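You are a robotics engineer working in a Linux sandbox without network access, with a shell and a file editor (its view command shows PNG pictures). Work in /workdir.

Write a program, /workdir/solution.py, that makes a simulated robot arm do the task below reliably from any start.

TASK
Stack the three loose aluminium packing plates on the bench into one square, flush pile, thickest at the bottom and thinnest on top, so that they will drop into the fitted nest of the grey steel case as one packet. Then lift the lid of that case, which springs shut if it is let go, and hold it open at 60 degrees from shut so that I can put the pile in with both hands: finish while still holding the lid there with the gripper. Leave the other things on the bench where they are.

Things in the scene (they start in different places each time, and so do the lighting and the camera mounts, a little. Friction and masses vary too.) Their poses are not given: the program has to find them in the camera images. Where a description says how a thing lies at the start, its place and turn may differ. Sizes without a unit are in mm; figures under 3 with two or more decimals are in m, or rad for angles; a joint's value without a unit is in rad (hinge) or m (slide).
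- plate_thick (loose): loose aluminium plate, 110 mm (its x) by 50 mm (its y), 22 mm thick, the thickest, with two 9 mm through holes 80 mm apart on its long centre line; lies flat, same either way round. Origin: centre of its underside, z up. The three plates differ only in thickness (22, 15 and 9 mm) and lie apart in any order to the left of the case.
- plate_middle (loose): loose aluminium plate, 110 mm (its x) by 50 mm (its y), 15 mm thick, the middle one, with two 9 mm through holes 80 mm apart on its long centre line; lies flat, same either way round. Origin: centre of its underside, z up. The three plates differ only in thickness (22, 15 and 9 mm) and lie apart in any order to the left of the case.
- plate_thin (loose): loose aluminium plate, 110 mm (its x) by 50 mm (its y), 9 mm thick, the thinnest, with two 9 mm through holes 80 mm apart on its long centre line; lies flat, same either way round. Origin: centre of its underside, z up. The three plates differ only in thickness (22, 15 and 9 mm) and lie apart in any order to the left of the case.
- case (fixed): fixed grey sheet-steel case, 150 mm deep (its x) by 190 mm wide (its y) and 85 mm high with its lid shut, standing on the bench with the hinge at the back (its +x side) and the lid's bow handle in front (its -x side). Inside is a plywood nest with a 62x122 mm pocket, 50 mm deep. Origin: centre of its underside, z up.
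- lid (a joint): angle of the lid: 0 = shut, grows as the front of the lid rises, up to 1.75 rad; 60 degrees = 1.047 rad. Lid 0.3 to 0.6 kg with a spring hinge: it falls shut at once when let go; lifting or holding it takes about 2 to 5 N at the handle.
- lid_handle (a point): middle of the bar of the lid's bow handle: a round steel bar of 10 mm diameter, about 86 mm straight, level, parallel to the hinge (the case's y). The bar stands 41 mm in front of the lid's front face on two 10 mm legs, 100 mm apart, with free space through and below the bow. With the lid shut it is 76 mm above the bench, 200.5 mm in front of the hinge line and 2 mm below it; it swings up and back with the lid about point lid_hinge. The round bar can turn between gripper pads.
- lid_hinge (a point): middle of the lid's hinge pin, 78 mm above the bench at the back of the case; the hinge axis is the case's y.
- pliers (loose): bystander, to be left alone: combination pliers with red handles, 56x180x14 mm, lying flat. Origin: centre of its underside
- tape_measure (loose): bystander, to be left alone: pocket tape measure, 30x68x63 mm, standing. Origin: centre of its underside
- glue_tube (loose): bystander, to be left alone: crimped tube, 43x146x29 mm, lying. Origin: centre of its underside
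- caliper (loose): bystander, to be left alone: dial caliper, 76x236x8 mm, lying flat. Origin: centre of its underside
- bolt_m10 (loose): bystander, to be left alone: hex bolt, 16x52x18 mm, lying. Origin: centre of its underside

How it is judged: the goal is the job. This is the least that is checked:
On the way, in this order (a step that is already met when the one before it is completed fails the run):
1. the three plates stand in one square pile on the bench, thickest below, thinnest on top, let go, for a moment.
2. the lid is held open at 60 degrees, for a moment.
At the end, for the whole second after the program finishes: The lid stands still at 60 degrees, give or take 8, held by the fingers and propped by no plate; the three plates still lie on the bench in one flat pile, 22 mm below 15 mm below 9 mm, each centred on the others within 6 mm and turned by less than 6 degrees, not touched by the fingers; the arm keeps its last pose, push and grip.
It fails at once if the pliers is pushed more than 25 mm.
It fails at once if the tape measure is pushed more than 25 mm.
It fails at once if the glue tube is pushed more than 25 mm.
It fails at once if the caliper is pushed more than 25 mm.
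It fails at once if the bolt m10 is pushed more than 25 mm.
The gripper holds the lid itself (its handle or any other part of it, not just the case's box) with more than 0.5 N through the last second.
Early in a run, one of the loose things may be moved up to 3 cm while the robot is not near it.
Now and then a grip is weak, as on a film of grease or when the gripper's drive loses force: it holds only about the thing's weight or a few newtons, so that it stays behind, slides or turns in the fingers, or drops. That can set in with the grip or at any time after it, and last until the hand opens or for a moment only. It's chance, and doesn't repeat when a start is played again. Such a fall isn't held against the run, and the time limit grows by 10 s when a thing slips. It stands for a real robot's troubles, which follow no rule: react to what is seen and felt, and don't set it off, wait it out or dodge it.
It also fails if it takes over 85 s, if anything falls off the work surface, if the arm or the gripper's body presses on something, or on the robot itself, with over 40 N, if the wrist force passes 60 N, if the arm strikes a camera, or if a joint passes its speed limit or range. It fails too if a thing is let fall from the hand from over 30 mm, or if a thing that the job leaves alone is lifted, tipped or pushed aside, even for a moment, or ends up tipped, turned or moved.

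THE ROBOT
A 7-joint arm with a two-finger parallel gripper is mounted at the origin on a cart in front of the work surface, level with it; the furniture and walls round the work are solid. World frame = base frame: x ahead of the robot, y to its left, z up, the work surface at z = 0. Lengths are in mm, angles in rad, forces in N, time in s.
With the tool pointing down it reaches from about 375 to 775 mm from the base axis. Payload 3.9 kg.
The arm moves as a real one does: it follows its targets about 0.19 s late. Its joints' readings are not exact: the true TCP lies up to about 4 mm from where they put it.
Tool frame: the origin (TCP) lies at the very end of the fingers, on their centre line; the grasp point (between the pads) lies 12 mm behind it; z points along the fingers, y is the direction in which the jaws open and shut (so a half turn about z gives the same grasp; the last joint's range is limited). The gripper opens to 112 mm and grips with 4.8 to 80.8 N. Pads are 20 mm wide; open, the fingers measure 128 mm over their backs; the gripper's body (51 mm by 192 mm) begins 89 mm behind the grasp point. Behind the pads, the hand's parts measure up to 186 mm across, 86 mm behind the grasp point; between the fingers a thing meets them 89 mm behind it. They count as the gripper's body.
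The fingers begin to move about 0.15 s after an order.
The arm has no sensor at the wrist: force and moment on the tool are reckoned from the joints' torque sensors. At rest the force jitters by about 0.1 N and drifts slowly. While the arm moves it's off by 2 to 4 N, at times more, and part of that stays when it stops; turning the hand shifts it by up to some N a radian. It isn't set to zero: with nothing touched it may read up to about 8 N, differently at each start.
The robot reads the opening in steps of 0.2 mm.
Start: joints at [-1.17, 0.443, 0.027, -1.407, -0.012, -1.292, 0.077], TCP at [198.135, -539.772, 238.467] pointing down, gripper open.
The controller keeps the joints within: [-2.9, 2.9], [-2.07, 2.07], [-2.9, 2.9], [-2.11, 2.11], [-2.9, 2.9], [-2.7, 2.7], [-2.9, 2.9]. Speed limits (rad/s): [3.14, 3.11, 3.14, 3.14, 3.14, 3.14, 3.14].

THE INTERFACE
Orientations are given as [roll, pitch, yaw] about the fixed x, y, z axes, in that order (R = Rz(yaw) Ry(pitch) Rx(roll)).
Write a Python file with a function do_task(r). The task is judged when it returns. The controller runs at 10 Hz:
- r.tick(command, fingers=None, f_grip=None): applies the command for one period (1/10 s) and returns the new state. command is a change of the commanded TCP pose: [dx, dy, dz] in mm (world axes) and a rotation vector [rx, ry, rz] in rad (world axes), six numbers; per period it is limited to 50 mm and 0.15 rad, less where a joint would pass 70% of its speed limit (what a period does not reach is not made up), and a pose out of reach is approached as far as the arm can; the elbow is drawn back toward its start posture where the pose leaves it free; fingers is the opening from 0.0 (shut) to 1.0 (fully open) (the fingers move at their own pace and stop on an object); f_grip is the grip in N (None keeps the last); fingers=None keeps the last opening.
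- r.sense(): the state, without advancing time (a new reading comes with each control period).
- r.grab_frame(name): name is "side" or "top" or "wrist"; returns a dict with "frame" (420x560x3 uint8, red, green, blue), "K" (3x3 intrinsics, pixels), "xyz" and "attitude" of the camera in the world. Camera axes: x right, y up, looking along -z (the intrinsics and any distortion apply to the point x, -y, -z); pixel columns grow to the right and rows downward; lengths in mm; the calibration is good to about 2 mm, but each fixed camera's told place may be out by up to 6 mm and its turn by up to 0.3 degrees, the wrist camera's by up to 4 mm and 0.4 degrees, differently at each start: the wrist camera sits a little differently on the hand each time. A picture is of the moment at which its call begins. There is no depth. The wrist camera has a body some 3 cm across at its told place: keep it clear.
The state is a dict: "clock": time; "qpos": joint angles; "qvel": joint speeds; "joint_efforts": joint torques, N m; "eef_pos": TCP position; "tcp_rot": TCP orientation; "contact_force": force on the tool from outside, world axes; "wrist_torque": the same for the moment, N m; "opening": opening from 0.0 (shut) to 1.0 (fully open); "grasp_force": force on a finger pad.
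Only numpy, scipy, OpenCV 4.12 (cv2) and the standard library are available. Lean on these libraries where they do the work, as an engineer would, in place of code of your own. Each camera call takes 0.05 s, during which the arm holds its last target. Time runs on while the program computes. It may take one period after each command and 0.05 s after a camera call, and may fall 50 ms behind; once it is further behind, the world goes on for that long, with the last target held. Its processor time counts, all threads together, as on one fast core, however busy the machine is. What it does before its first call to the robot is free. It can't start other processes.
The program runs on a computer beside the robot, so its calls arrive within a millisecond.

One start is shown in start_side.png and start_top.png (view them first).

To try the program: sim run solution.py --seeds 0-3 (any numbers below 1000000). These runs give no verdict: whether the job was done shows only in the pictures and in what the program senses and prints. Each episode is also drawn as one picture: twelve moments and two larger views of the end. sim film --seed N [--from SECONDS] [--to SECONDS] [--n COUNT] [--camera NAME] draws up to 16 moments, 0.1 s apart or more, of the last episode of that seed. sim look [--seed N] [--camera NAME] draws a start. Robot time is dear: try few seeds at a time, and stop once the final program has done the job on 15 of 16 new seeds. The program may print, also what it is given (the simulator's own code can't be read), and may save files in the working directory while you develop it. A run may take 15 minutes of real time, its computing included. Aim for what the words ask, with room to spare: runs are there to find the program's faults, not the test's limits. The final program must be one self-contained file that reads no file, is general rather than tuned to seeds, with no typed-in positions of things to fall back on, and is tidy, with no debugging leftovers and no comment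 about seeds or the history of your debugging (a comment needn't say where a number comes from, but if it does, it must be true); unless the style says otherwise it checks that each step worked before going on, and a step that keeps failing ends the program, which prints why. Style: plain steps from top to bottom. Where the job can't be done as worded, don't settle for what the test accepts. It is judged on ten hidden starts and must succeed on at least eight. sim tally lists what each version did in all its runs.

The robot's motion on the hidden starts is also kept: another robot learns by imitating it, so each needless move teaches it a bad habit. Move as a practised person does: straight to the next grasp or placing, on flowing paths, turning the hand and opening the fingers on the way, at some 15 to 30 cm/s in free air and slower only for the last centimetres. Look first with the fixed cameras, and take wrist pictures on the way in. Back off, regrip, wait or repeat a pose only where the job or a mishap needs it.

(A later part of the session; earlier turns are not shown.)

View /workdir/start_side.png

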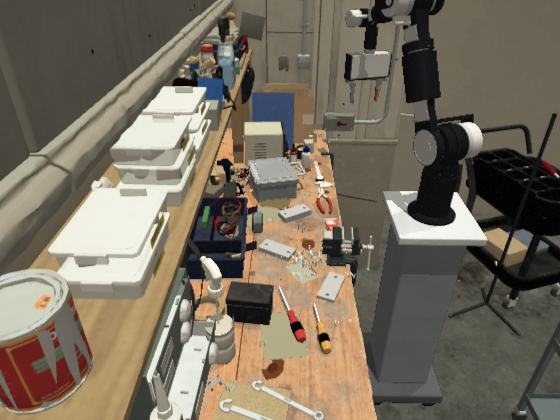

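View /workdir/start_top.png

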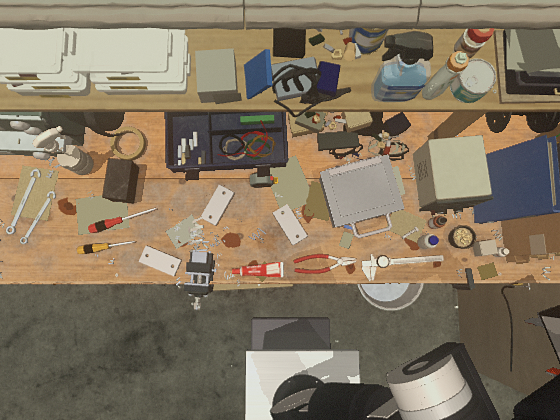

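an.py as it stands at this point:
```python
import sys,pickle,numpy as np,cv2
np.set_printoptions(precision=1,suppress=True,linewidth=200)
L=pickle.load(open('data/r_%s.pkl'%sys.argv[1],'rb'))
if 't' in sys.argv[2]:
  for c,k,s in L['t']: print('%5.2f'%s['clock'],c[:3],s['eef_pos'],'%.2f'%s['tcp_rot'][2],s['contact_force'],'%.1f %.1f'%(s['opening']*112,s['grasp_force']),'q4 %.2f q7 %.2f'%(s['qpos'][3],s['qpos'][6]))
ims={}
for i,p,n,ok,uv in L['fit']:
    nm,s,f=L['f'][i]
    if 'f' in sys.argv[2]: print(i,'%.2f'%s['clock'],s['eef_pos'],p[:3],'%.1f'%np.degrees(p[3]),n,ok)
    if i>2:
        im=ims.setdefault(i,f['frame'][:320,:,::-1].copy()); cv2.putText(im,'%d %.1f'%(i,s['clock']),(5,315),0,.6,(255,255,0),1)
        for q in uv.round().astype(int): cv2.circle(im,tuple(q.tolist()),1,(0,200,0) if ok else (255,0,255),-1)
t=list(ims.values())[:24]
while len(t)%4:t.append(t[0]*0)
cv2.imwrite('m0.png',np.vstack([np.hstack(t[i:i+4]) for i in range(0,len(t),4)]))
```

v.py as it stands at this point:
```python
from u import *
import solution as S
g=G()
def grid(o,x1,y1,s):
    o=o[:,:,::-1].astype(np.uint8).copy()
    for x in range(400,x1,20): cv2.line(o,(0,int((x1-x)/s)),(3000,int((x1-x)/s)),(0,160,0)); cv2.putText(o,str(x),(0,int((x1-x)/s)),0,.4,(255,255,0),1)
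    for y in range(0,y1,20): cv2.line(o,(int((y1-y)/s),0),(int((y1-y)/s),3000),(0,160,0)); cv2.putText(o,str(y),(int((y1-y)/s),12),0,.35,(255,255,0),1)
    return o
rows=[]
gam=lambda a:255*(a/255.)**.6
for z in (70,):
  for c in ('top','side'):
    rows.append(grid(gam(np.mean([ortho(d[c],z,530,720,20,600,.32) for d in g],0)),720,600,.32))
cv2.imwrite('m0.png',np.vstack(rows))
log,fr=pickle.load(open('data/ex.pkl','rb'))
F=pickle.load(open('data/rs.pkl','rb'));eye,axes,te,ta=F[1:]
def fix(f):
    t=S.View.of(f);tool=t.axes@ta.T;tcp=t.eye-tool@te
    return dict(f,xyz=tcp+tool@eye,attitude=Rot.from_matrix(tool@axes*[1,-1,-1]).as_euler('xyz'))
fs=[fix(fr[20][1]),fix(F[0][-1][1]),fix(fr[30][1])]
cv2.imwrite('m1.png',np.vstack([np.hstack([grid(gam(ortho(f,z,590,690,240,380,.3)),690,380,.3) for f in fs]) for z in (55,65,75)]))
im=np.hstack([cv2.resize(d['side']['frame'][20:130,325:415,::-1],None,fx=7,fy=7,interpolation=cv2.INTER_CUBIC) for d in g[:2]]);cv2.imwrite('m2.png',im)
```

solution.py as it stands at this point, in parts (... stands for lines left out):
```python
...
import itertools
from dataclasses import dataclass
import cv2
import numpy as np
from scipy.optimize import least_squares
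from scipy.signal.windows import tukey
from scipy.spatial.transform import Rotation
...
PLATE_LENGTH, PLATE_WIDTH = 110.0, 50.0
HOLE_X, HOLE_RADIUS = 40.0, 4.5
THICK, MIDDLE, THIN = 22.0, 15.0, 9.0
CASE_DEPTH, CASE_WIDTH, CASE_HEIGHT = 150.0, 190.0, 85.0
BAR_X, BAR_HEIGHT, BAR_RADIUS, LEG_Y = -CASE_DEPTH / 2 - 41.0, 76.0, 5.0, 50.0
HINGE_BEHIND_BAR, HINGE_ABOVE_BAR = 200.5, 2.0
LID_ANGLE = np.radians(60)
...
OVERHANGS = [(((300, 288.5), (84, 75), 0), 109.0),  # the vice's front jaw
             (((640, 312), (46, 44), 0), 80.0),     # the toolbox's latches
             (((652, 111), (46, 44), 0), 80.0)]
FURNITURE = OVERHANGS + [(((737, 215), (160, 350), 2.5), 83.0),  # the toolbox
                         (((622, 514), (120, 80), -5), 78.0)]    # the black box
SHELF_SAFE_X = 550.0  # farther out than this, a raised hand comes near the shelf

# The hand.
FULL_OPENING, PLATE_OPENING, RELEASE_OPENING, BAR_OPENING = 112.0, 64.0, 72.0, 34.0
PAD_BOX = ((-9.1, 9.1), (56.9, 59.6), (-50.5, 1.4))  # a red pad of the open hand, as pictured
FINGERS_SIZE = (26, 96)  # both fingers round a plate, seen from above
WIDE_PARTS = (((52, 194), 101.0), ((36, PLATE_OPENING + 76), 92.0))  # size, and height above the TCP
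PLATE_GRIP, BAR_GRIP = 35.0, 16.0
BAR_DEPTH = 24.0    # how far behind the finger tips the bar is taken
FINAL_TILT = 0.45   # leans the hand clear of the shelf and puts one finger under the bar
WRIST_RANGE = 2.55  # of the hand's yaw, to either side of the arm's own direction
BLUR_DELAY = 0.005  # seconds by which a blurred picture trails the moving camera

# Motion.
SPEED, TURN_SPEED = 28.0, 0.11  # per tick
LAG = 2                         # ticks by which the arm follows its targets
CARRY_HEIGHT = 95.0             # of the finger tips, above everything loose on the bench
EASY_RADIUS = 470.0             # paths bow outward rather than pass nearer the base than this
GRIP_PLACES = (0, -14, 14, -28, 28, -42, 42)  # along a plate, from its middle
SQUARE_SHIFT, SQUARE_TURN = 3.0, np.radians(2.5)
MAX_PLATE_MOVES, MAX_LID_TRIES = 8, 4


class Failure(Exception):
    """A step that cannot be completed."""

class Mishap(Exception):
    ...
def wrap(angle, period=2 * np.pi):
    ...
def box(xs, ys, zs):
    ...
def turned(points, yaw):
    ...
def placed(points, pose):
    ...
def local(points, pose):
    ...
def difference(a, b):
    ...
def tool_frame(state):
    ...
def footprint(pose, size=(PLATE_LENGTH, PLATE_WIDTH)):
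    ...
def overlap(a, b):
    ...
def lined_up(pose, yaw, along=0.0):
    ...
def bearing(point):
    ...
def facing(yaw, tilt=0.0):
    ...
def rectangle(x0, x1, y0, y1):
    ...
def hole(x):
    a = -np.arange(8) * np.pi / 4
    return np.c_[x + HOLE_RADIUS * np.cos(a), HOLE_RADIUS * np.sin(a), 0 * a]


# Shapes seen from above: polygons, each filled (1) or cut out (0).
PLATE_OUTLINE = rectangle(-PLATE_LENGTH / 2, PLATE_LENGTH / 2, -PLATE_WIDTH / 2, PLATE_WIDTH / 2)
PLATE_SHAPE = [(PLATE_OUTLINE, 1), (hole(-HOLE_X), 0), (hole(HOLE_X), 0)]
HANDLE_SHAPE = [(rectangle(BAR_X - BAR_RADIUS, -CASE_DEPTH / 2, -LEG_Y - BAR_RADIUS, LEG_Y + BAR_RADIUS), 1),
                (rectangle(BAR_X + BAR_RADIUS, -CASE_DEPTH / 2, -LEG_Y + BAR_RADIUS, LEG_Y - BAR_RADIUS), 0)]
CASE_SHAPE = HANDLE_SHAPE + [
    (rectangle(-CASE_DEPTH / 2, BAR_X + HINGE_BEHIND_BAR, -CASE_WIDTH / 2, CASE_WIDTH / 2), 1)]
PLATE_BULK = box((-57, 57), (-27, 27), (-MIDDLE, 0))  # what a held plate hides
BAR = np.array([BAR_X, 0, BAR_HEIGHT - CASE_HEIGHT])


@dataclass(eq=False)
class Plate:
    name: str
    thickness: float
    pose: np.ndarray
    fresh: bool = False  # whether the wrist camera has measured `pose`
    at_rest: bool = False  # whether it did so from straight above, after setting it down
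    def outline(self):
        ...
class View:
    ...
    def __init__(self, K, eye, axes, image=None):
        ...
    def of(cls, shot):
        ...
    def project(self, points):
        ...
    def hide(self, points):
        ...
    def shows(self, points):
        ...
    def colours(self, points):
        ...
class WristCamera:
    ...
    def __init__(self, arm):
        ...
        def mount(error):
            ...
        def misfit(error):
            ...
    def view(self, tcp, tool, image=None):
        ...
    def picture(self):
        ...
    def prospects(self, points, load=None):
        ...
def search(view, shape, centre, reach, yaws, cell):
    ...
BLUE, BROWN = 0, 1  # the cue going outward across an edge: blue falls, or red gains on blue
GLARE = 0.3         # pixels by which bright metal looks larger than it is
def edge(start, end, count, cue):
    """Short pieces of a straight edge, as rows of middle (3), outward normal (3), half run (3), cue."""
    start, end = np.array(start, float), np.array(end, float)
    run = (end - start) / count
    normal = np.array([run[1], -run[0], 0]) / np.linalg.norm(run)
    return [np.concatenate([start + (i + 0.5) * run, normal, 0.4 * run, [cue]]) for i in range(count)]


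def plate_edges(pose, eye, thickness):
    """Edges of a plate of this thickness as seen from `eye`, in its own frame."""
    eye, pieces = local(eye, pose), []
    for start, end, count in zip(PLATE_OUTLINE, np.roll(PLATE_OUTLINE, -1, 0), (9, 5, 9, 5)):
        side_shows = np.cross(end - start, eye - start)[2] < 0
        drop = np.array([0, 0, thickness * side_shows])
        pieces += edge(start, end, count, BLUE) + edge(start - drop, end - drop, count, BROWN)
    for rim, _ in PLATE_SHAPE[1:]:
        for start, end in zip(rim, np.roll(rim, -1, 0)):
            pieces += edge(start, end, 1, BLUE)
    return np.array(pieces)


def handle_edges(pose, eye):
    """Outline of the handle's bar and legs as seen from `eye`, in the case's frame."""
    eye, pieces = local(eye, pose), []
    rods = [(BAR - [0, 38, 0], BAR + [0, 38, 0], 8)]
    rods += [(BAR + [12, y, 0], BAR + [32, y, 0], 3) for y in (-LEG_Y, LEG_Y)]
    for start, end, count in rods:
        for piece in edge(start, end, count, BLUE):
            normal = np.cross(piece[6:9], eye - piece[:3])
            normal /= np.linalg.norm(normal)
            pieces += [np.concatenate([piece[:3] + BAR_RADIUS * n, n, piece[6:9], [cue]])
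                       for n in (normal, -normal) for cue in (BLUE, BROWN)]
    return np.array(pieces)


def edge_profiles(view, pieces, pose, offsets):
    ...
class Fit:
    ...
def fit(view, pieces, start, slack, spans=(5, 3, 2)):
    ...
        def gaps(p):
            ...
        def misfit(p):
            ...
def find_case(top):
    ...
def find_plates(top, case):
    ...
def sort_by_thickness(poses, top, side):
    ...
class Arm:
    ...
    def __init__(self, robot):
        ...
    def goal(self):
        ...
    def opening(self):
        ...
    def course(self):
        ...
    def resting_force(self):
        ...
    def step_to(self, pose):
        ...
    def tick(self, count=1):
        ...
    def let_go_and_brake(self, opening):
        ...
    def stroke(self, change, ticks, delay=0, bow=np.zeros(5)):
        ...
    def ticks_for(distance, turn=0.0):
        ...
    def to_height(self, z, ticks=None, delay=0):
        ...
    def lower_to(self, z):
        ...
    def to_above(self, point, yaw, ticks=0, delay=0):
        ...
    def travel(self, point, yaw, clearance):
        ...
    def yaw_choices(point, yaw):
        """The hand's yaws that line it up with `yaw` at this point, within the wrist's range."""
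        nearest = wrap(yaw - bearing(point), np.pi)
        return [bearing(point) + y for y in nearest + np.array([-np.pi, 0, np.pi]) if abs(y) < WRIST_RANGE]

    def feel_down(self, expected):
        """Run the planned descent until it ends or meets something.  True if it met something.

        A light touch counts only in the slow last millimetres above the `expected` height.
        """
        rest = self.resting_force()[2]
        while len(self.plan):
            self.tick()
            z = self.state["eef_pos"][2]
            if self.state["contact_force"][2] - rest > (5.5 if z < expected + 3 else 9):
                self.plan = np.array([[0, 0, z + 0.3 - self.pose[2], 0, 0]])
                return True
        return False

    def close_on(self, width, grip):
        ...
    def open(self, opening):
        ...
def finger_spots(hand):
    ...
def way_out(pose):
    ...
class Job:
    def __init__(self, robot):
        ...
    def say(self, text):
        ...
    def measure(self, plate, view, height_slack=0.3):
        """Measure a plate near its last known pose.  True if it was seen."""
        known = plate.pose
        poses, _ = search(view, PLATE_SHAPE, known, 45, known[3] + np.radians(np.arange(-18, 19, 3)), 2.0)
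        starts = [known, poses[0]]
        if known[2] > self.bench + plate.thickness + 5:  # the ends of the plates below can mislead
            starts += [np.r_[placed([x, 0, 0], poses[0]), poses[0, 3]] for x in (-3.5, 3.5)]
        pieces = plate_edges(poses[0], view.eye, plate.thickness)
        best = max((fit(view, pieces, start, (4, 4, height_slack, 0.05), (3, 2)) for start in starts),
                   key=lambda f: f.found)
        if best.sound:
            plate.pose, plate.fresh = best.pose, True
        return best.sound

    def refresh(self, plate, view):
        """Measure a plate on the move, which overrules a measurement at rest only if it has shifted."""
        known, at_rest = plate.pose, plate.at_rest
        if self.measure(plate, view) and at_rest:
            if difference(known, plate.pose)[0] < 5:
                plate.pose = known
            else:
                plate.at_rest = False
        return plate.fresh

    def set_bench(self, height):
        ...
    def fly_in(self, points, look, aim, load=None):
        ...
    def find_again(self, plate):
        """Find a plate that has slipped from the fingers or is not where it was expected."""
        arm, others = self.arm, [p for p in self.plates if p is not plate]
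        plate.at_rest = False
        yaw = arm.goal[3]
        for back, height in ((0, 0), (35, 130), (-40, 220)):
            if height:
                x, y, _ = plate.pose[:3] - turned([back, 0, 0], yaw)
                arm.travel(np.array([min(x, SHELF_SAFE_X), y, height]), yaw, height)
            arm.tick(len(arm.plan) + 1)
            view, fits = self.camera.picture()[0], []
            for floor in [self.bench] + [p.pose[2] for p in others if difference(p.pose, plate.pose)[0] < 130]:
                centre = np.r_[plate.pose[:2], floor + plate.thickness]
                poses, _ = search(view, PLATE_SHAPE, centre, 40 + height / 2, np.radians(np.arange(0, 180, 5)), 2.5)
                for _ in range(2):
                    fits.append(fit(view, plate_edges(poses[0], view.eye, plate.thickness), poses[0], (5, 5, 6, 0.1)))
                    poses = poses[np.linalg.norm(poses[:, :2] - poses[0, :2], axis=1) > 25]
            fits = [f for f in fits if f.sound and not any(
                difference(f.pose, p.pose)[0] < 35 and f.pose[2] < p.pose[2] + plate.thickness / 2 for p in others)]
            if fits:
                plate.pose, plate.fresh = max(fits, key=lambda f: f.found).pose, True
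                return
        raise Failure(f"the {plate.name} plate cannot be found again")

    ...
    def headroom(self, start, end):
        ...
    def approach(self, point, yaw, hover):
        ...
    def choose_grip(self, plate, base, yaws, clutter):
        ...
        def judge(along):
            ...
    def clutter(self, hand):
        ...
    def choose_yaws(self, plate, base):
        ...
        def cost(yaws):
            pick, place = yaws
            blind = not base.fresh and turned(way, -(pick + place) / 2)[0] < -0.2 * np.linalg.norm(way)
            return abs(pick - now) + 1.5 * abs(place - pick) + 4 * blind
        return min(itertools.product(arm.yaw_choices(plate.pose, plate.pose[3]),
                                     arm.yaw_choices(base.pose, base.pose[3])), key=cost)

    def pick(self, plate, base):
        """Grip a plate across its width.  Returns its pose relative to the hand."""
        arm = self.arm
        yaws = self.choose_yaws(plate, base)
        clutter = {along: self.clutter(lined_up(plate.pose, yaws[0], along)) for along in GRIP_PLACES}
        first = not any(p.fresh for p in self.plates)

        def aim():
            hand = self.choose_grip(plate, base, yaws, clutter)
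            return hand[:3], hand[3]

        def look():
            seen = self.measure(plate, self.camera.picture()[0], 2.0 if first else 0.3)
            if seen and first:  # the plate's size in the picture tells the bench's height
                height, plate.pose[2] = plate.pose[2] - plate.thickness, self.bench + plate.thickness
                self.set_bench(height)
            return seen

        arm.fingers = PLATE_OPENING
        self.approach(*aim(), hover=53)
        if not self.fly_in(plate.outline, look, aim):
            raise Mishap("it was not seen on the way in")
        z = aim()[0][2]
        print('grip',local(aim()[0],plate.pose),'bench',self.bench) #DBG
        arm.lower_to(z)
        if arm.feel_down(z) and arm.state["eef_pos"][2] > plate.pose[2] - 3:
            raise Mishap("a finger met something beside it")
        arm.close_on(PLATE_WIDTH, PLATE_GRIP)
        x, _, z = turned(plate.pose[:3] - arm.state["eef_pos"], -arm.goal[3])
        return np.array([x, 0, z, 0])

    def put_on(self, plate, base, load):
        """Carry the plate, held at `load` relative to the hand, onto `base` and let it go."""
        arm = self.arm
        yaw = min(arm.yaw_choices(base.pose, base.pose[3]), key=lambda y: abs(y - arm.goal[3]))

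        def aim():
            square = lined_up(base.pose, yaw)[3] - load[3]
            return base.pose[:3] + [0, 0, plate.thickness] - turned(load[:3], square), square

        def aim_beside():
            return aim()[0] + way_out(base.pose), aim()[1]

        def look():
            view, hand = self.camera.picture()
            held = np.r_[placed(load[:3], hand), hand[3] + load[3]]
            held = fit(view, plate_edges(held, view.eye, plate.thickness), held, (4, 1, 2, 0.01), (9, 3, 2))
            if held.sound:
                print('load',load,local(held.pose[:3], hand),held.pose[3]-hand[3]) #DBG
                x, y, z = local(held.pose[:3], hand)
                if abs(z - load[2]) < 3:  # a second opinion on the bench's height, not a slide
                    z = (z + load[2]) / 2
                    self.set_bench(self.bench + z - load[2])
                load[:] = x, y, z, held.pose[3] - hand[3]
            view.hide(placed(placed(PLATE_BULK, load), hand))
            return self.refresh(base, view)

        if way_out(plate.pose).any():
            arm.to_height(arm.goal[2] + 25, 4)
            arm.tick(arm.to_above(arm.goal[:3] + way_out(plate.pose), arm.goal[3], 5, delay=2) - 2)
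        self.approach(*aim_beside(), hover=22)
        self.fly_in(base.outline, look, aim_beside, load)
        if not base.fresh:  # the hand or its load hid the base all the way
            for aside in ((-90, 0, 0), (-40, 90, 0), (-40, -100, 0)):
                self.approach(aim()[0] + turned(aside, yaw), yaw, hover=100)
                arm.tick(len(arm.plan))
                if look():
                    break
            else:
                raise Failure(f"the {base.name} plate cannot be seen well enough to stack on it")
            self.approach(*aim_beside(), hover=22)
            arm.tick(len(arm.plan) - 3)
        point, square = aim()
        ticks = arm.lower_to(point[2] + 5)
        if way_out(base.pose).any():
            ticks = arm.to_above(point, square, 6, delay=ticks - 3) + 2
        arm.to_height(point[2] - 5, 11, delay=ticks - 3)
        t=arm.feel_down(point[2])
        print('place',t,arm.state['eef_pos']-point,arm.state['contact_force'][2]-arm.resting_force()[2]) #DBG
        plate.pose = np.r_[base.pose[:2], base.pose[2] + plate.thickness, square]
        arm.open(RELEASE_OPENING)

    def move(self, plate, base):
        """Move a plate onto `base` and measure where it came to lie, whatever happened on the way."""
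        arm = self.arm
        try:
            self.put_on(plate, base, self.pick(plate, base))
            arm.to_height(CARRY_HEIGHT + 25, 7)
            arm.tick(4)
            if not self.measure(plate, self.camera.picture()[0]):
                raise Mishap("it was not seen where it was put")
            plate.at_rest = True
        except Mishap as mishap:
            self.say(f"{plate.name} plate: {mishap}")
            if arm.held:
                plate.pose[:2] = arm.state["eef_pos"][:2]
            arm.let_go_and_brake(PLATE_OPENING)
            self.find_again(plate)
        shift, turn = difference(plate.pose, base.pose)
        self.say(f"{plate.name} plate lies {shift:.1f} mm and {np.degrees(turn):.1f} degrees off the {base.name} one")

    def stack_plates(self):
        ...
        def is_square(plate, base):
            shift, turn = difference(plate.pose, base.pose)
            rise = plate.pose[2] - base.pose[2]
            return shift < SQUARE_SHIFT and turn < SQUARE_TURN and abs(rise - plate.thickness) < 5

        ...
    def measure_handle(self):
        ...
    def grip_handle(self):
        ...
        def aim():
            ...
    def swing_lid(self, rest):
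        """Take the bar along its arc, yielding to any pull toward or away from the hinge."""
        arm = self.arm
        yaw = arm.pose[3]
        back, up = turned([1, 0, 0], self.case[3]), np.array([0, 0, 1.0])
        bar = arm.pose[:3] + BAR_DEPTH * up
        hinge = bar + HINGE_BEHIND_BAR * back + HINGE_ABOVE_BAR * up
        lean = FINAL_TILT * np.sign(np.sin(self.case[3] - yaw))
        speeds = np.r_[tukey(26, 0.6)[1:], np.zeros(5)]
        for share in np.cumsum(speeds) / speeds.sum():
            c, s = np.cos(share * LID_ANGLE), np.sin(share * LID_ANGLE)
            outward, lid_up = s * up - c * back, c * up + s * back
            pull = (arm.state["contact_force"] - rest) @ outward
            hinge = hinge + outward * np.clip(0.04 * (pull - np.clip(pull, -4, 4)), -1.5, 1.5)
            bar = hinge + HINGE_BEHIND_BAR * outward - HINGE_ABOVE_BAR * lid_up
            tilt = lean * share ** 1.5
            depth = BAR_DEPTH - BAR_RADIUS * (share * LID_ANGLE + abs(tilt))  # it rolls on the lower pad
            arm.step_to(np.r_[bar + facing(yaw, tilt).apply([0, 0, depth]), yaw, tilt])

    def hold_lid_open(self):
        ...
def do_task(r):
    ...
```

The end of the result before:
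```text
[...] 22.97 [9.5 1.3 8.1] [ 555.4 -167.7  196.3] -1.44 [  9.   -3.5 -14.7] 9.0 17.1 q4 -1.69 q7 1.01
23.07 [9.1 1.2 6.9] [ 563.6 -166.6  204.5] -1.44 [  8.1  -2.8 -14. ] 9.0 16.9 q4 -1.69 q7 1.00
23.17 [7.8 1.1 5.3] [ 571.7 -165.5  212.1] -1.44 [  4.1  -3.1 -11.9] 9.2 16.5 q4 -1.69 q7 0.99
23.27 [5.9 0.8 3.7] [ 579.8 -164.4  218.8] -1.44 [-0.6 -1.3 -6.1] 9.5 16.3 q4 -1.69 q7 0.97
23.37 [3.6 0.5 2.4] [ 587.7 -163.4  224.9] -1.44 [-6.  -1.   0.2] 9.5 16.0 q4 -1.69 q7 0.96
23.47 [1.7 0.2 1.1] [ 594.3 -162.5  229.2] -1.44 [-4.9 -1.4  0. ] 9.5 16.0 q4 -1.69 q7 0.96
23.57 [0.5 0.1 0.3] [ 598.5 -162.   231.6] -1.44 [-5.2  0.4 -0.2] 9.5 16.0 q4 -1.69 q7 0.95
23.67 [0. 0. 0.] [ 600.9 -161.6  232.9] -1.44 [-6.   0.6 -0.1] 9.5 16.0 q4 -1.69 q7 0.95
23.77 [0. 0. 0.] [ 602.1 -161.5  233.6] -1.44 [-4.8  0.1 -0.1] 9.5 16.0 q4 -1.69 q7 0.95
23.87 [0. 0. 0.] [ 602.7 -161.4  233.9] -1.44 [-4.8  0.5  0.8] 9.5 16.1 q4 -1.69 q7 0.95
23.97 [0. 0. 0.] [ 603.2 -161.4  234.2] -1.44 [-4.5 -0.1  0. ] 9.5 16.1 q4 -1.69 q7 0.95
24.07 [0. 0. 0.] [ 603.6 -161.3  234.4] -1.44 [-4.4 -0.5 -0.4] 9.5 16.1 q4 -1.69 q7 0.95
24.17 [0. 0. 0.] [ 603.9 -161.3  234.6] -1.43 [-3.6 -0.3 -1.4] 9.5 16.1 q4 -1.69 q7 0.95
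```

```bash
cd /workdir; python3 an.py 80094 t | awk '($1>12.8&&$1<13.9)||($1>15.7&&$1<16.8)' | cut -c1-100
python3 - <<'E'
exec(open('ed.py').read())
# pile measurement
between("def plate_edges(","def handle_edges",'''def plate_edges(pose, eye, thickness, stacked=False):
    """Edges of a plate of this thickness as seen from `eye`, in its own frame.

    The ends of a stacked plate merge with those of the plates below, so its holes count instead.
    """
    eye, pieces = local(eye, pose), []
    for start, end, count in zip(PLATE_OUTLINE, np.roll(PLATE_OUTLINE, -1, 0), (9, 5, 9, 5)):
        side_shows = np.cross(end - start, eye - start)[2] < 0
        drop = np.array([0, 0, thickness * side_shows])
        pieces += edge(start, end, count, BLUE)
        if not (stacked and (side_shows or count == 5)):
            pieces += edge(start - drop, end - drop, count, BROWN)
    for rim, _ in PLATE_SHAPE[1:]:
        for start, end in zip(rim, np.roll(rim, -1, 0)):
            pieces += edge(start, end, 1, BLUE) * (2 if stacked else 1)
    return np.array(pieces)


''')
between("        starts = [known, poses[0]]","        best = max((fit",'''        starts = [known, poses[0]]
        stacked = known[2] > self.bench + plate.thickness + 5
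        if stacked:
            starts += [np.r_[placed([x, 0, 0], known), known[3]] for x in (-4, 4)]
        pieces = plate_edges(known, view.eye, plate.thickness, stacked)
''')
save()
E
cat > v.py <<'E'
import pickle,glob
from solution import *
np.set_printoptions(precision=1,suppress=True,linewidth=200)
class A: opening=72
ims=[]
for fn in sorted(glob.glob('data/r_*.pkl')):
    L=pickle.load(open(fn,'rb'))
    class R:
        k=2
        def grab_frame(s,n): return L['f'][s.k][2]
        def sense(s): return L['f'][s.k][1]
    a=A();a.robot=R();a.state=L['f'][2][1];cam=WristCamera(a)
    for k in range(3,min(len(L['f']),24)):
        fs=[f for f in L['fit'] if f[0]==k]
        if not fs: continue
        s=L['f'][k][1]; p=fs[0][1]
        if s['opening']*112<60 or not 33<p[2]<55 or np.linalg.norm(p[:2]-s['eef_pos'][:2])>35: continue
        a.robot.k=k;a.state=s;v,hand=cam.picture()
        j=Job.__new__(Job);j.bench=1;th=15 if p[2]<43.5 else 9
        out=[]
        for dx in (-3,0,3):
            pl=Plate('',th,np.r_[placed([dx,0,0],p)[:2],38. if th==15 else 47.,p[3]]);ok=j.measure(pl,v);out.append((local(pl.pose[:3],p)[:2],ok))
        print(len(ims),fn,k,th,round(hand[2]),*[x for o in out for x in o])
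        uv=v.project(placed(plate_edges(pl.pose,v.eye,th,True)[:,:3],pl.pose));o=np.array([160,105])
        im=cv2.resize(L['f'][k][2]['frame'][105:305,160:310,::-1],None,fx=1.7,fy=1.7,interpolation=cv2.INTER_CUBIC)
        for q in (uv-o+.5)*1.7-.5: cv2.circle(im,tuple(q.round().astype(int).tolist()),1,(0,200,0) if ok else (255,0,255),-1)
        cv2.putText(im,str(len(ims)),(2,20),0,.7,(255,0,0),2);ims.append(im)
while len(ims)%8: ims.append(ims[0]*0)
cv2.imwrite('m0.png',np.vstack([np.hstack(ims[i:i+8]) for i in range(0,len(ims),8)]))
E
python3 v.py
```

View /workdir/m0.png

```text
12.87 [ 0.   0.  -7.2] [507.8 170.3  24.6] 0.75 [ 2.1 -6.1  0.8] 63.9 0.0 q4 -1.71 q7 -0.52
12.97 [ 0.  0. -4.] [507.1 169.9  15.8] 0.75 [ 1.6 -5.6  2. ] 63.9 0.0 q4 -1.72 q7 -0.52
13.07 [ 0.   0.  -1.1] [506.7 169.7   9.3] 0.75 [ 1.6 -5.5  0.9] 63.9 0.0 q4 -1.73 q7 -0.51
13.17 [0. 0. 0.] [506.6 169.6   5.8] 0.75 [ 0.4 -5.8  0.5] 63.9 0.0 q4 -1.73 q7 -0.51
13.27 [0. 0. 0.] [506.6 169.6   4.3] 0.75 [ 0.  -6.1  0.4] 61.3 0.0 q4 -1.73 q7 -0.51
13.37 [0. 0. 0.] [506.5 169.5   3.4] 0.75 [-0.5 -6.3  0.9] 50.4 0.7 q4 -1.73 q7 -0.50
13.47 [0. 0. 0.] [506.7 169.4   3.2] 0.75 [-7.  -4.3 33.2] 49.5 35.0 q4 -1.73 q7 -0.50
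13.57 [0. 0. 0.] [507.1 169.3   3.2] 0.75 [-7.3 -5.3 36.6] 49.5 35.0 q4 -1.73 q7 -0.49
13.67 [0.  0.  3.4] [507.2 169.3   3.2] 0.75 [-6.1 -5.5 33.4] 49.5 35.0 q4 -1.73 q7 -0.49
13.77 [ 0.   0.  11.5] [507.1 169.2   3.4] 0.75 [-0.  -6.2  3. ] 49.5 35.0 q4 -1.74 q7 -0.49
13.87 [ 0.   0.  19.6] [505.7 168.9   6.6] 0.75 [ 0.4 -5.5 -3.2] 49.5 35.0 q4 -1.74 q7 -0.48
15.77 [ 0.   0.  -3.5] [427.2 381.   56.3] -0.24 [-1.8 -2.1 -1.7] 49.5 35.0 q4 -1.57 q7 0.87
15.87 [ 0.   0.  -1.9] [426.9 380.8  50.8] -0.24 [-1.9 -3.4 -0.5] 49.5 35.0 q4 -1.58 q7 0.88
15.97 [ 0.   0.  -1.3] [427.4 380.   47.2] -0.24 [-1.4 -3.1 -0.8] 49.5 35.0 q4 -1.58 q7 0.88
16.07 [ 0.   0.  -1.3] [427.9 379.5  44.9] -0.24 [-0.6 -3.1  0. ] 49.5 35.0 q4 -1.59 q7 0.89
16.17 [ 0.   0.  -1.3] [428.2 379.2  43.2] -0.24 [ 0.4 -2.9 -0.1] 49.5 35.0 q4 -1.59 q7 0.89
16.27 [ 0.   0.  -1.3] [428.3 379.   41.7] -0.24 [ 0.2 -2.9  0.5] 49.5 35.0 q4 -1.59 q7 0.90
16.37 [ 0.   0.  -1.3] [428.3 379.   40.5] -0.24 [-3.4 -4.  15.5] 49.5 35.0 q4 -1.60 q7 0.90
16.47 [0.  0.  3.6] [428.8 379.1  40.3] -0.24 [-9.5 -4.8 48. ] 49.5 35.0 q4 -1.60 q7 0.91
16.57 [0. 0. 0.] [429.  379.   39.3] -0.24 [-0.6 -3.4  1.2] 52.1 0.0 q4 -1.60 q7 0.91
16.67 [0. 0. 0.] [427.7 378.1  37.7] -0.24 [-0.8 -4.9  1.4] 63.0 0.0 q4 -1.60 q7 0.92
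16.77 [0.  0.  2.9] [427.5 377.8  37.2] -0.24 [-0.4 -4.9  0.6] 70.8 0.0 q4 -1.60 q7 0.92
0 data/r_104351.pkl 6 15 44 [-0.1 -0.2] True [-0.1 -0.3] True [ 0.9 -0.3] True
1 data/r_104351.pkl 9 9 54 [ 1.6 -0.4] True [ 1.6 -0.4] True [-0.  -0.4] True
2 data/r_80094.pkl 6 15 40 [0.1 0. ] True [0. 0.] True [-0.1 -0. ] True
3 data/r_80094.pkl 9 9 56 [ 0.  -0.3] True [ 0.  -0.3] True [ 0.  -0.3] True
4 data/r_81279.pkl 6 15 48 [-0.2  0.1] True [-0.2  0.1] True [-0.2  0.1] True
5 data/r_81279.pkl 10 9 55 [-0.2  0. ] True [-0.2  0. ] True [-0.2  0. ] True
6 data/r_85710.pkl 6 15 44 [-3. -0.] False [0. 0.] False [2.4 0.1] True
7 data/r_85710.pkl 10 9 54 [ 0.1 -0.1] True [ 0.  -0.1] True [ 0.1 -0.1] True
8 data/r_90574.pkl 6 15 47 [-0.2  0.1] True [-0.2  0. ] True [-0.2  0. ] True
9 data/r_90574.pkl 10 9 56 [-0. -0.] True [-0.   0.1] True [-0.   0.1] True
10 data/r_91741.pkl 8 15 43 [ 0.1 -0.1] True [ 0.1 -0.1] True [ 0.1 -0.1] True
11 data/r_91741.pkl 11 9 54 [-0.2 -0.2] True [-0.1 -0.1] True [-0.1 -0.1] True
12 data/r_92773.pkl 6 15 44 [-3. -0.] False [-4.6 -0.2] True [3. 0.] False
13 data/r_92773.pkl 11 9 53 [-0.1 -0.2] True [-0.  -0.1] True [-0.1 -0.2] True
14 data/r_92773.pkl 12 9 78 [-4.1 -0.1] True [-4.1 -0.1] True [-1.8 -0.2] True
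15 data/r_92773.pkl 16 15 44 [ 0.3 -0.3] True [ 0.4 -0.3] True [ 0.3 -0.3] True
16 data/r_92773.pkl 17 15 98 [-1.9 -0.2] True [-2.1 -0.2] True [-1.9 -0.2] True
17 data/r_92773.pkl 18 15 44 [ 0.2 -0.2] True [ 4.8 -0.3] True [ 0.2 -0.2] True
18 data/r_92773.pkl 19 15 98 [-4.7 -0.1] True [-4.6 -0.2] True [-4.  -0.1] True
19 data/r_92773.pkl 20 15 44 [ 0.3 -0.3] True [ 0.4 -0.2] True [ 0.3 -0.3] True
20 data/r_92773.pkl 21 15 98 [-2.7 -0.1] True [-2.7 -0.1] True [-2.7 -0.1] True
21 data/r_92773.pkl 22 15 44 [ 6.  -0.2] True [ 0.2 -0.2] True [ 0.1 -0.2] True
22 data/r_92773.pkl 23 15 98 [-5.3 -0.2] True [-5.3 -0.3] True [ 0.2 -0.3] True
23 data/r_98505.pkl 5 15 46 [0.2 0. ] True [0.2 0. ] True [0.2 0.1] True
24 data/r_98505.pkl 7 9 55 [ 0.  -0.3] True [ 0.1 -0.2] True [ 0.  -0.2] True
25 data/r_98697.pkl 6 15 45 [-0. -0.] True [-0. -0.] True [-0. -0.] True
26 data/r_98697.pkl 10 9 55 [ 1.1 -0.1] True [-0.1  0. ] True [ 1.4 -0. ] True
```

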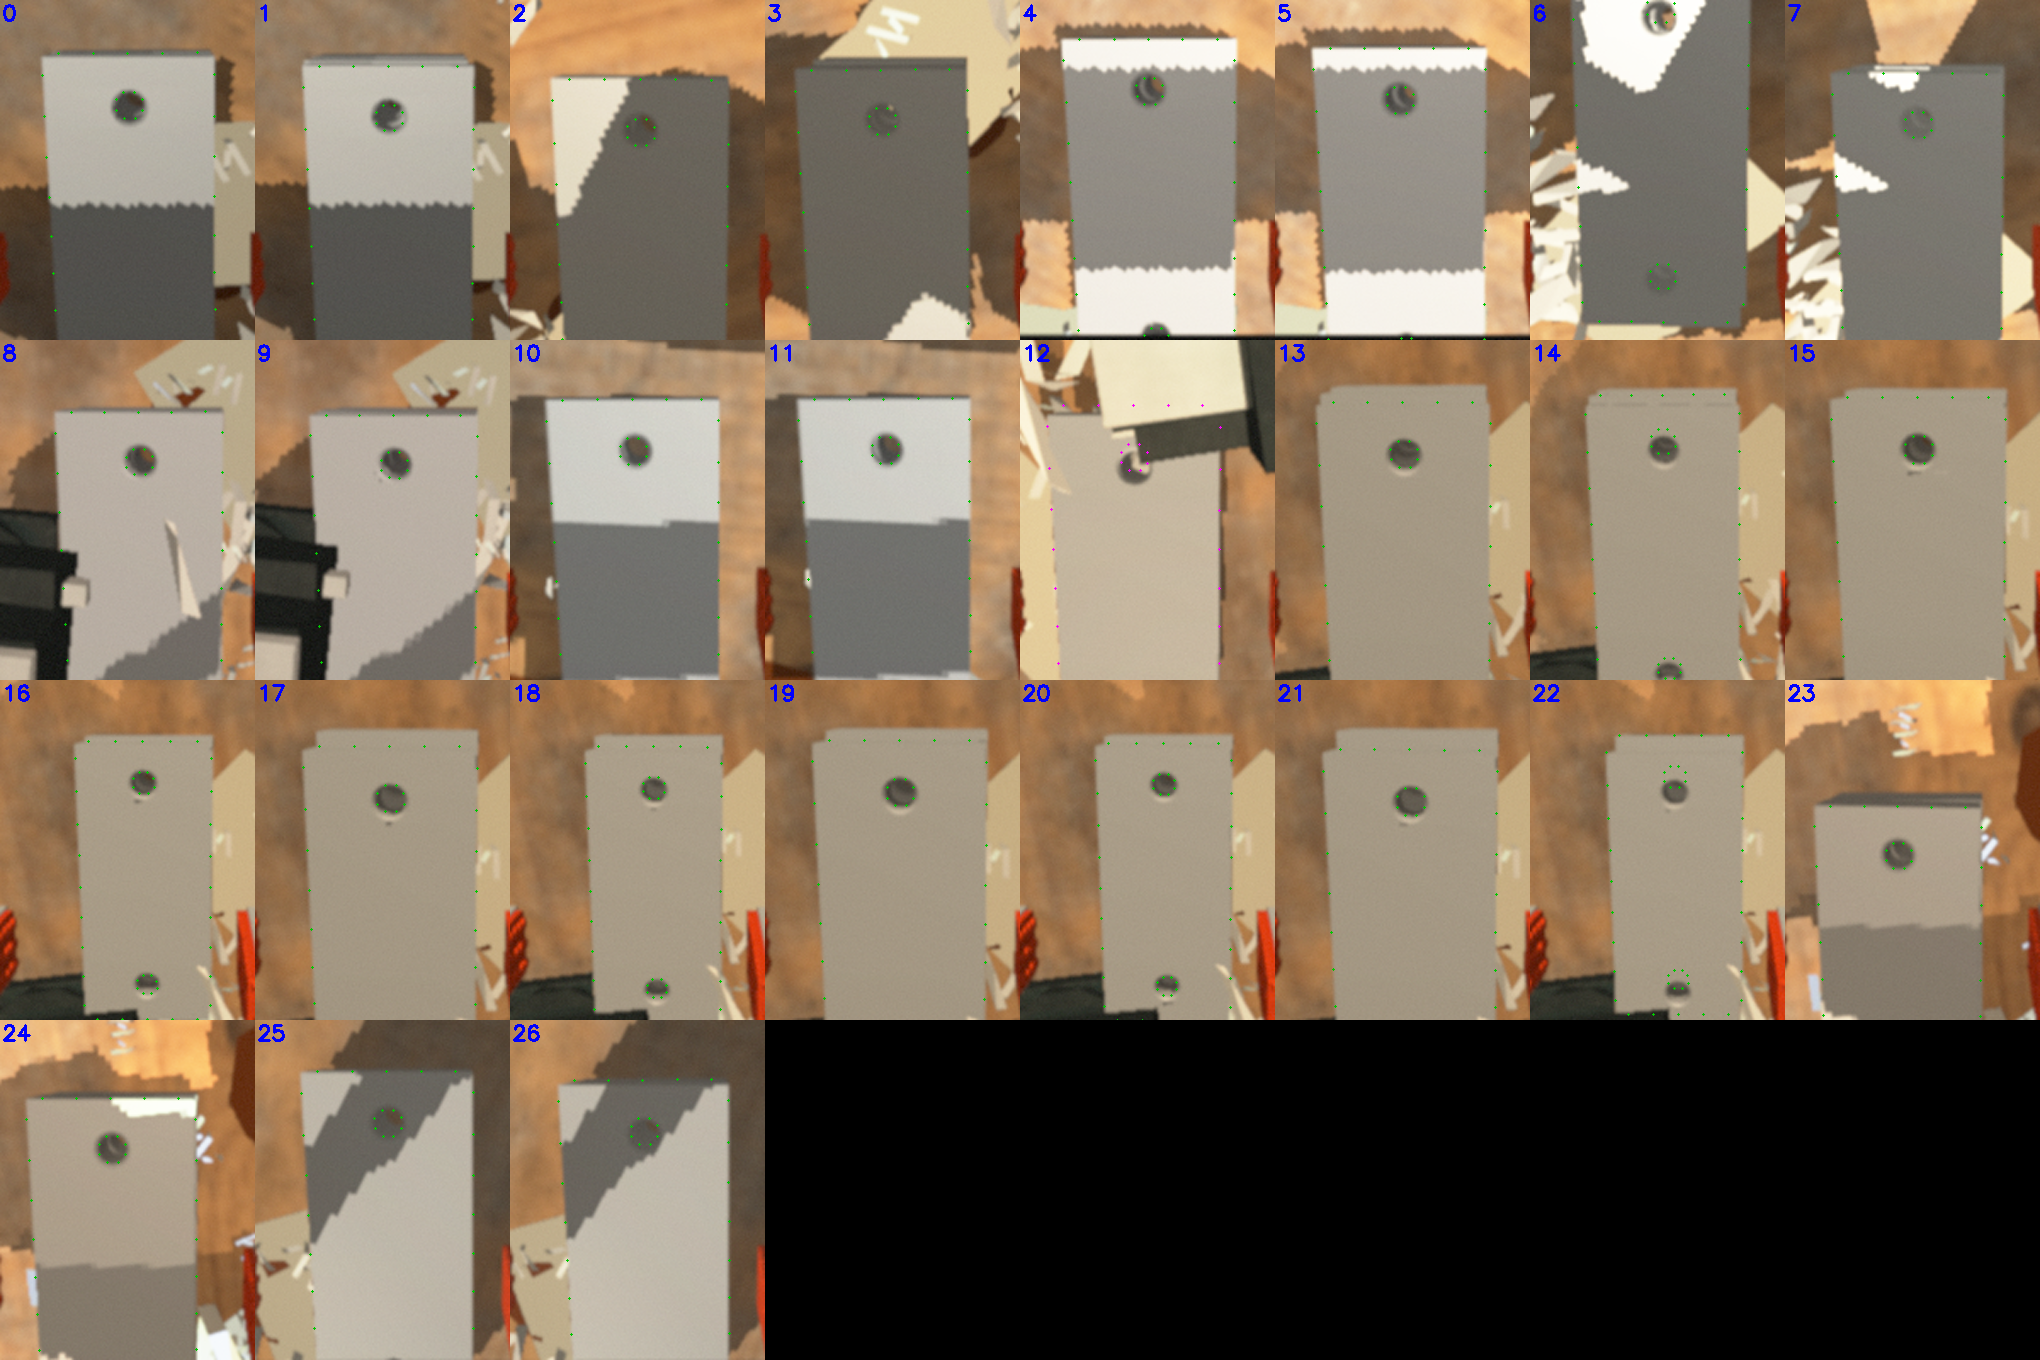

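```bash
cd /workdir; python3 - <<'E'
exec(open('ed.py').read())
rep("for x in (-4, 4)]","for x in (-6, -3, 3, 6)]")
between("        best = max((fit(view, pieces","        if best.sound",'''        fits = [fit(view, pieces, start, (4, 4, height_slack, 0.05), (3, 2)) for start in starts]
        best = max(fits, key=lambda f: f.found + 3 * (f is fits[0]))
''')
rep("PLATE_GRIP, BAR_GRIP = 35.0, 16.0","PLATE_GRIP, BAR_GRIP = 35.0, 16.0\nLIGHT_GRIP = 12.0   # lets a plate that stands on something slide in the fingers")
rep('''        A light touch counts only in the slow last millimetres above the `expected` height.
''','''        In the slow last millimetres above the `expected` height the grip eases and a light touch counts.
''')
rep('''            if self.state["contact_force"][2] - rest > (5.5 if z < expected + 3 else 9):
''','''            near = z < expected + 4
            if near:
                self.grip = LIGHT_GRIP
            if self.state["contact_force"][2] - rest > (5.5 if near else 9):
''')
rep("arm.close_on(PLATE_WIDTH, PLATE_GRIP)","arm.close_on(PLATE_WIDTH, LIGHT_GRIP)")
rep("return np.array([x, 0, z, 0])","arm.grip = PLATE_GRIP\n        return np.array([x, 0, z, 0])")
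rep("arm.to_height(point[2] - 5, 11,","arm.to_height(point[2] - 5, 13,")
rep("            return abs(pick - now) + 1.5 * abs(place - pick) + 4 * blind","""            # A half turn between two placings would double the hand's own errors.
            reversed_ = base.at_rest and abs(place - base.pose[3]) > np.pi / 2
            return abs(pick - now) + 1.5 * abs(place - pick) + 5 * (blind or reversed_)""")
rep("def pick(self, plate, base):","def pick(self, plate, base, yaws):")
rep("        yaws = self.choose_yaws(plate, base)\n","")
rep("def put_on(self, plate, base, load):","def put_on(self, plate, base, load, yaw):")
rep("        yaw = min(arm.yaw_choices(base.pose, base.pose[3]), key=lambda y: abs(y - arm.goal[3]))\n","")
rep("            self.put_on(plate, base, self.pick(plate, base))","            yaws = self.choose_yaws(plate, base)\n            load = self.pick(plate, base, yaws)\n            self.put_on(plate, base, load, yaws[1])")
rep("arm.tick(4)\n            if not self.measure","arm.tick(5)\n            if not self.measure")
rep("            plate.at_rest = True\n","")
rep("        plate.at_rest = False\n        yaw = arm.goal[3]","        yaw = arm.goal[3]")
rep("                plate.pose, plate.fresh = max(fits, key=lambda f: f.found).pose, True","                plate.pose, plate.fresh = lined_up(max(fits, key=lambda f: f.found).pose, yaw), True")
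rep("        shift, turn = difference(plate.pose, base.pose)\n        self.say","        plate.at_rest = True\n        shift, turn = difference(plate.pose, base.pose)\n        self.say")
rep("whether it did so from straight above, after setting it down","whether it did so from straight above, after letting go of it")
rep("3.0, np.radians(2.5)","3.5, np.radians(2.5)")
rep("BAR_RADIUS * (share * LID_ANGLE + abs(tilt))  # it rolls on the lower pad","BAR_RADIUS * (share * LID_ANGLE + abs(tilt)) / 2  # it part rolls, part slides")
save()
E
cat solution.py hook.py > dev.py; sim run dev.py --seeds 23,40-43 | grep -v drawn
```

```text
seed 23: ran (27.19 s, 0.19 s of it while the program computed)
  peaks (forces smoothed over 0.04 s; joint_speed as a share of its limit): {'wrist_N': 24.77, 'joint_speed': 0.25}
  printed:
    grip [  0.   0. -10.] bench 0.5036486589551874
      5.3 s: middle plate: it slipped from the fingers
      5.7 s: middle plate lies 215.5 mm and 85.6 degrees off the thick one
    grip [  0.   0. -10.] bench 0.5036486589551874
    load [0.07 0.   9.07 0.  ] [ 0.1  -0.6   8.27] 0.0006872275868733957
    place True [-1.27 -1.79  0.85] 9.083073923268836
     11.7 s: middle plate lies 0.9 mm and 0.1 degrees off the thick one
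    grip [ 0.   0.  -6.5] bench 0.10141838316915042
    load [-0.39  0.    5.53  0.  ] [ 0.25 -0.47  4.79] -0.002158105755673212
    place True [-0.66 -1.09  0.46] 18.66068415144121
     18.7 s: thin plate lies 0.4 mm and 0.2 degrees off the middle one
     25.8 s: the pile is made and the lid is held open
    data/r_92773.pkl
seed 40: ran (24.02 s, 0.32 s of it while the program computed)
  peaks (forces smoothed over 0.04 s; joint_speed as a share of its limit): {'wrist_N': 33.35, 'joint_speed': 0.41}
  printed:
    grip [  0.   0. -10.] bench 0.1057704890367468
    load [1.7  0.   9.67 0.  ] [ 1.81 -0.46 10.62] -0.002407948098103657
    place True [ 0.24 -0.3   0.41] 9.742274880387797
      9.2 s: middle plate lies 1.0 mm and 0.3 degrees off the thick one
    grip [ 0.   0.  -6.5] bench 0.5805270225263843
    load [-0.24  0.    6.45  0.  ] [-0.51 -0.11  5.01] -0.0008132113288251697
    place True [ 0.37 -0.59  3.09] 15.035893522319386
     16.1 s: thin plate lies 0.8 mm and 0.3 degrees off the middle one
     22.6 s: the pile is made and the lid is held open
    data/r_68860.pkl
seed 41: ran (23.7 s, 0.25 s of it while the program computed)
  peaks (forces smoothed over 0.04 s; joint_speed as a share of its limit): {'wrist_N': 15.07, 'joint_speed': 0.21}
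  printed:
    grip [  0.   0. -10.] bench 0.4633136496962553
    load [-1.01  0.    9.71  0.  ] [-1.07 -0.06  8.46] -0.0026303341634172916
    load [-1.07 -0.06  9.09 -0.  ] [-1.34 -0.05  8.52] -0.004171090544552225
    place True [ 0.29 -0.41 -0.07] 12.504658256090893
      9.6 s: middle plate lies 0.8 mm and 0.0 degrees off the thick one
    grip [ 0.   0.  -6.5] bench -0.44719011526497
    place True [-0.19  0.24 -0.28] 11.519645098378755
     15.2 s: thin plate lies 0.9 mm and 0.1 degrees off the middle one
     22.3 s: the pile is made and the lid is held open
    data/r_84712.pkl
seed 42: ran (23.25 s, 0.3 s of it while the program computed)
  peaks (forces smoothed over 0.04 s; joint_speed as a share of its limit): {'wrist_N': 35.34, 'joint_speed': 0.44}
  printed:
    grip [  0.   0. -10.] bench 0.771090961654652
    load [1.43 0.   9.76 0.  ] [ 1.18 -0.48  8.88] 0.001852303940698019
    load [ 1.18 -0.48  9.32  0.  ] [ 1.15 -0.44  8.97] 0.0008903923361753829
    place True [ 0.55 -2.11  0.58] 15.52199620964392
      8.4 s: middle plate lies 2.4 mm and 0.2 degrees off the thick one
    grip [ 0.   0.  -6.5] bench 0.15991498730976694
    load [-0.19  0.    5.77  0.  ] [-1.   -0.69  6.09] -0.0005326257277675772
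    load [-1.   -0.69  5.93 -0.  ] [-1.07 -0.33  5.41] -0.0035206233261739772
    place True [-0.38 -0.48  0.56] 19.31981462205484
     15.8 s: thin plate lies 1.0 mm and 0.2 degrees off the middle one
     21.9 s: the pile is made and the lid is held open
    data/r_67744.pkl
seed 43: ran (24.33 s, 0.18 s of it while the program computed)
  peaks (forces smoothed over 0.04 s; joint_speed as a share of its limit): {'wrist_N': 20.23, 'joint_speed': 0.2}
  printed:
    grip [  0.   0. -10.] bench -2.6958965727185227
    load [2.5  0.   9.99 0.  ] [ 1.97 -0.34 12.69] -0.008072526550892842
    load [ 1.97 -0.34 11.34 -0.01] [ 2.07 -0.45 13.35] -0.008721353437669
    place True [ 0.34 -0.45 -0.22] 19.25684452679085
      9.5 s: middle plate lies 0.6 mm and 0.5 degrees off the thick one
    grip [ 0.   0.  -6.5] bench -0.34074823371916985
    load [0.06 0.   5.68 0.  ] [ 0.35 -0.37  6.07] -0.008376014631918616
    place True [ 0.27 -0.39 -0.23] 17.46190905406979
     17.0 s: thin plate lies 0.9 mm and 0.2 degrees off the middle one
     22.9 s: the pile is made and the lid is held open
    data/r_103833.pkl
5 run
```

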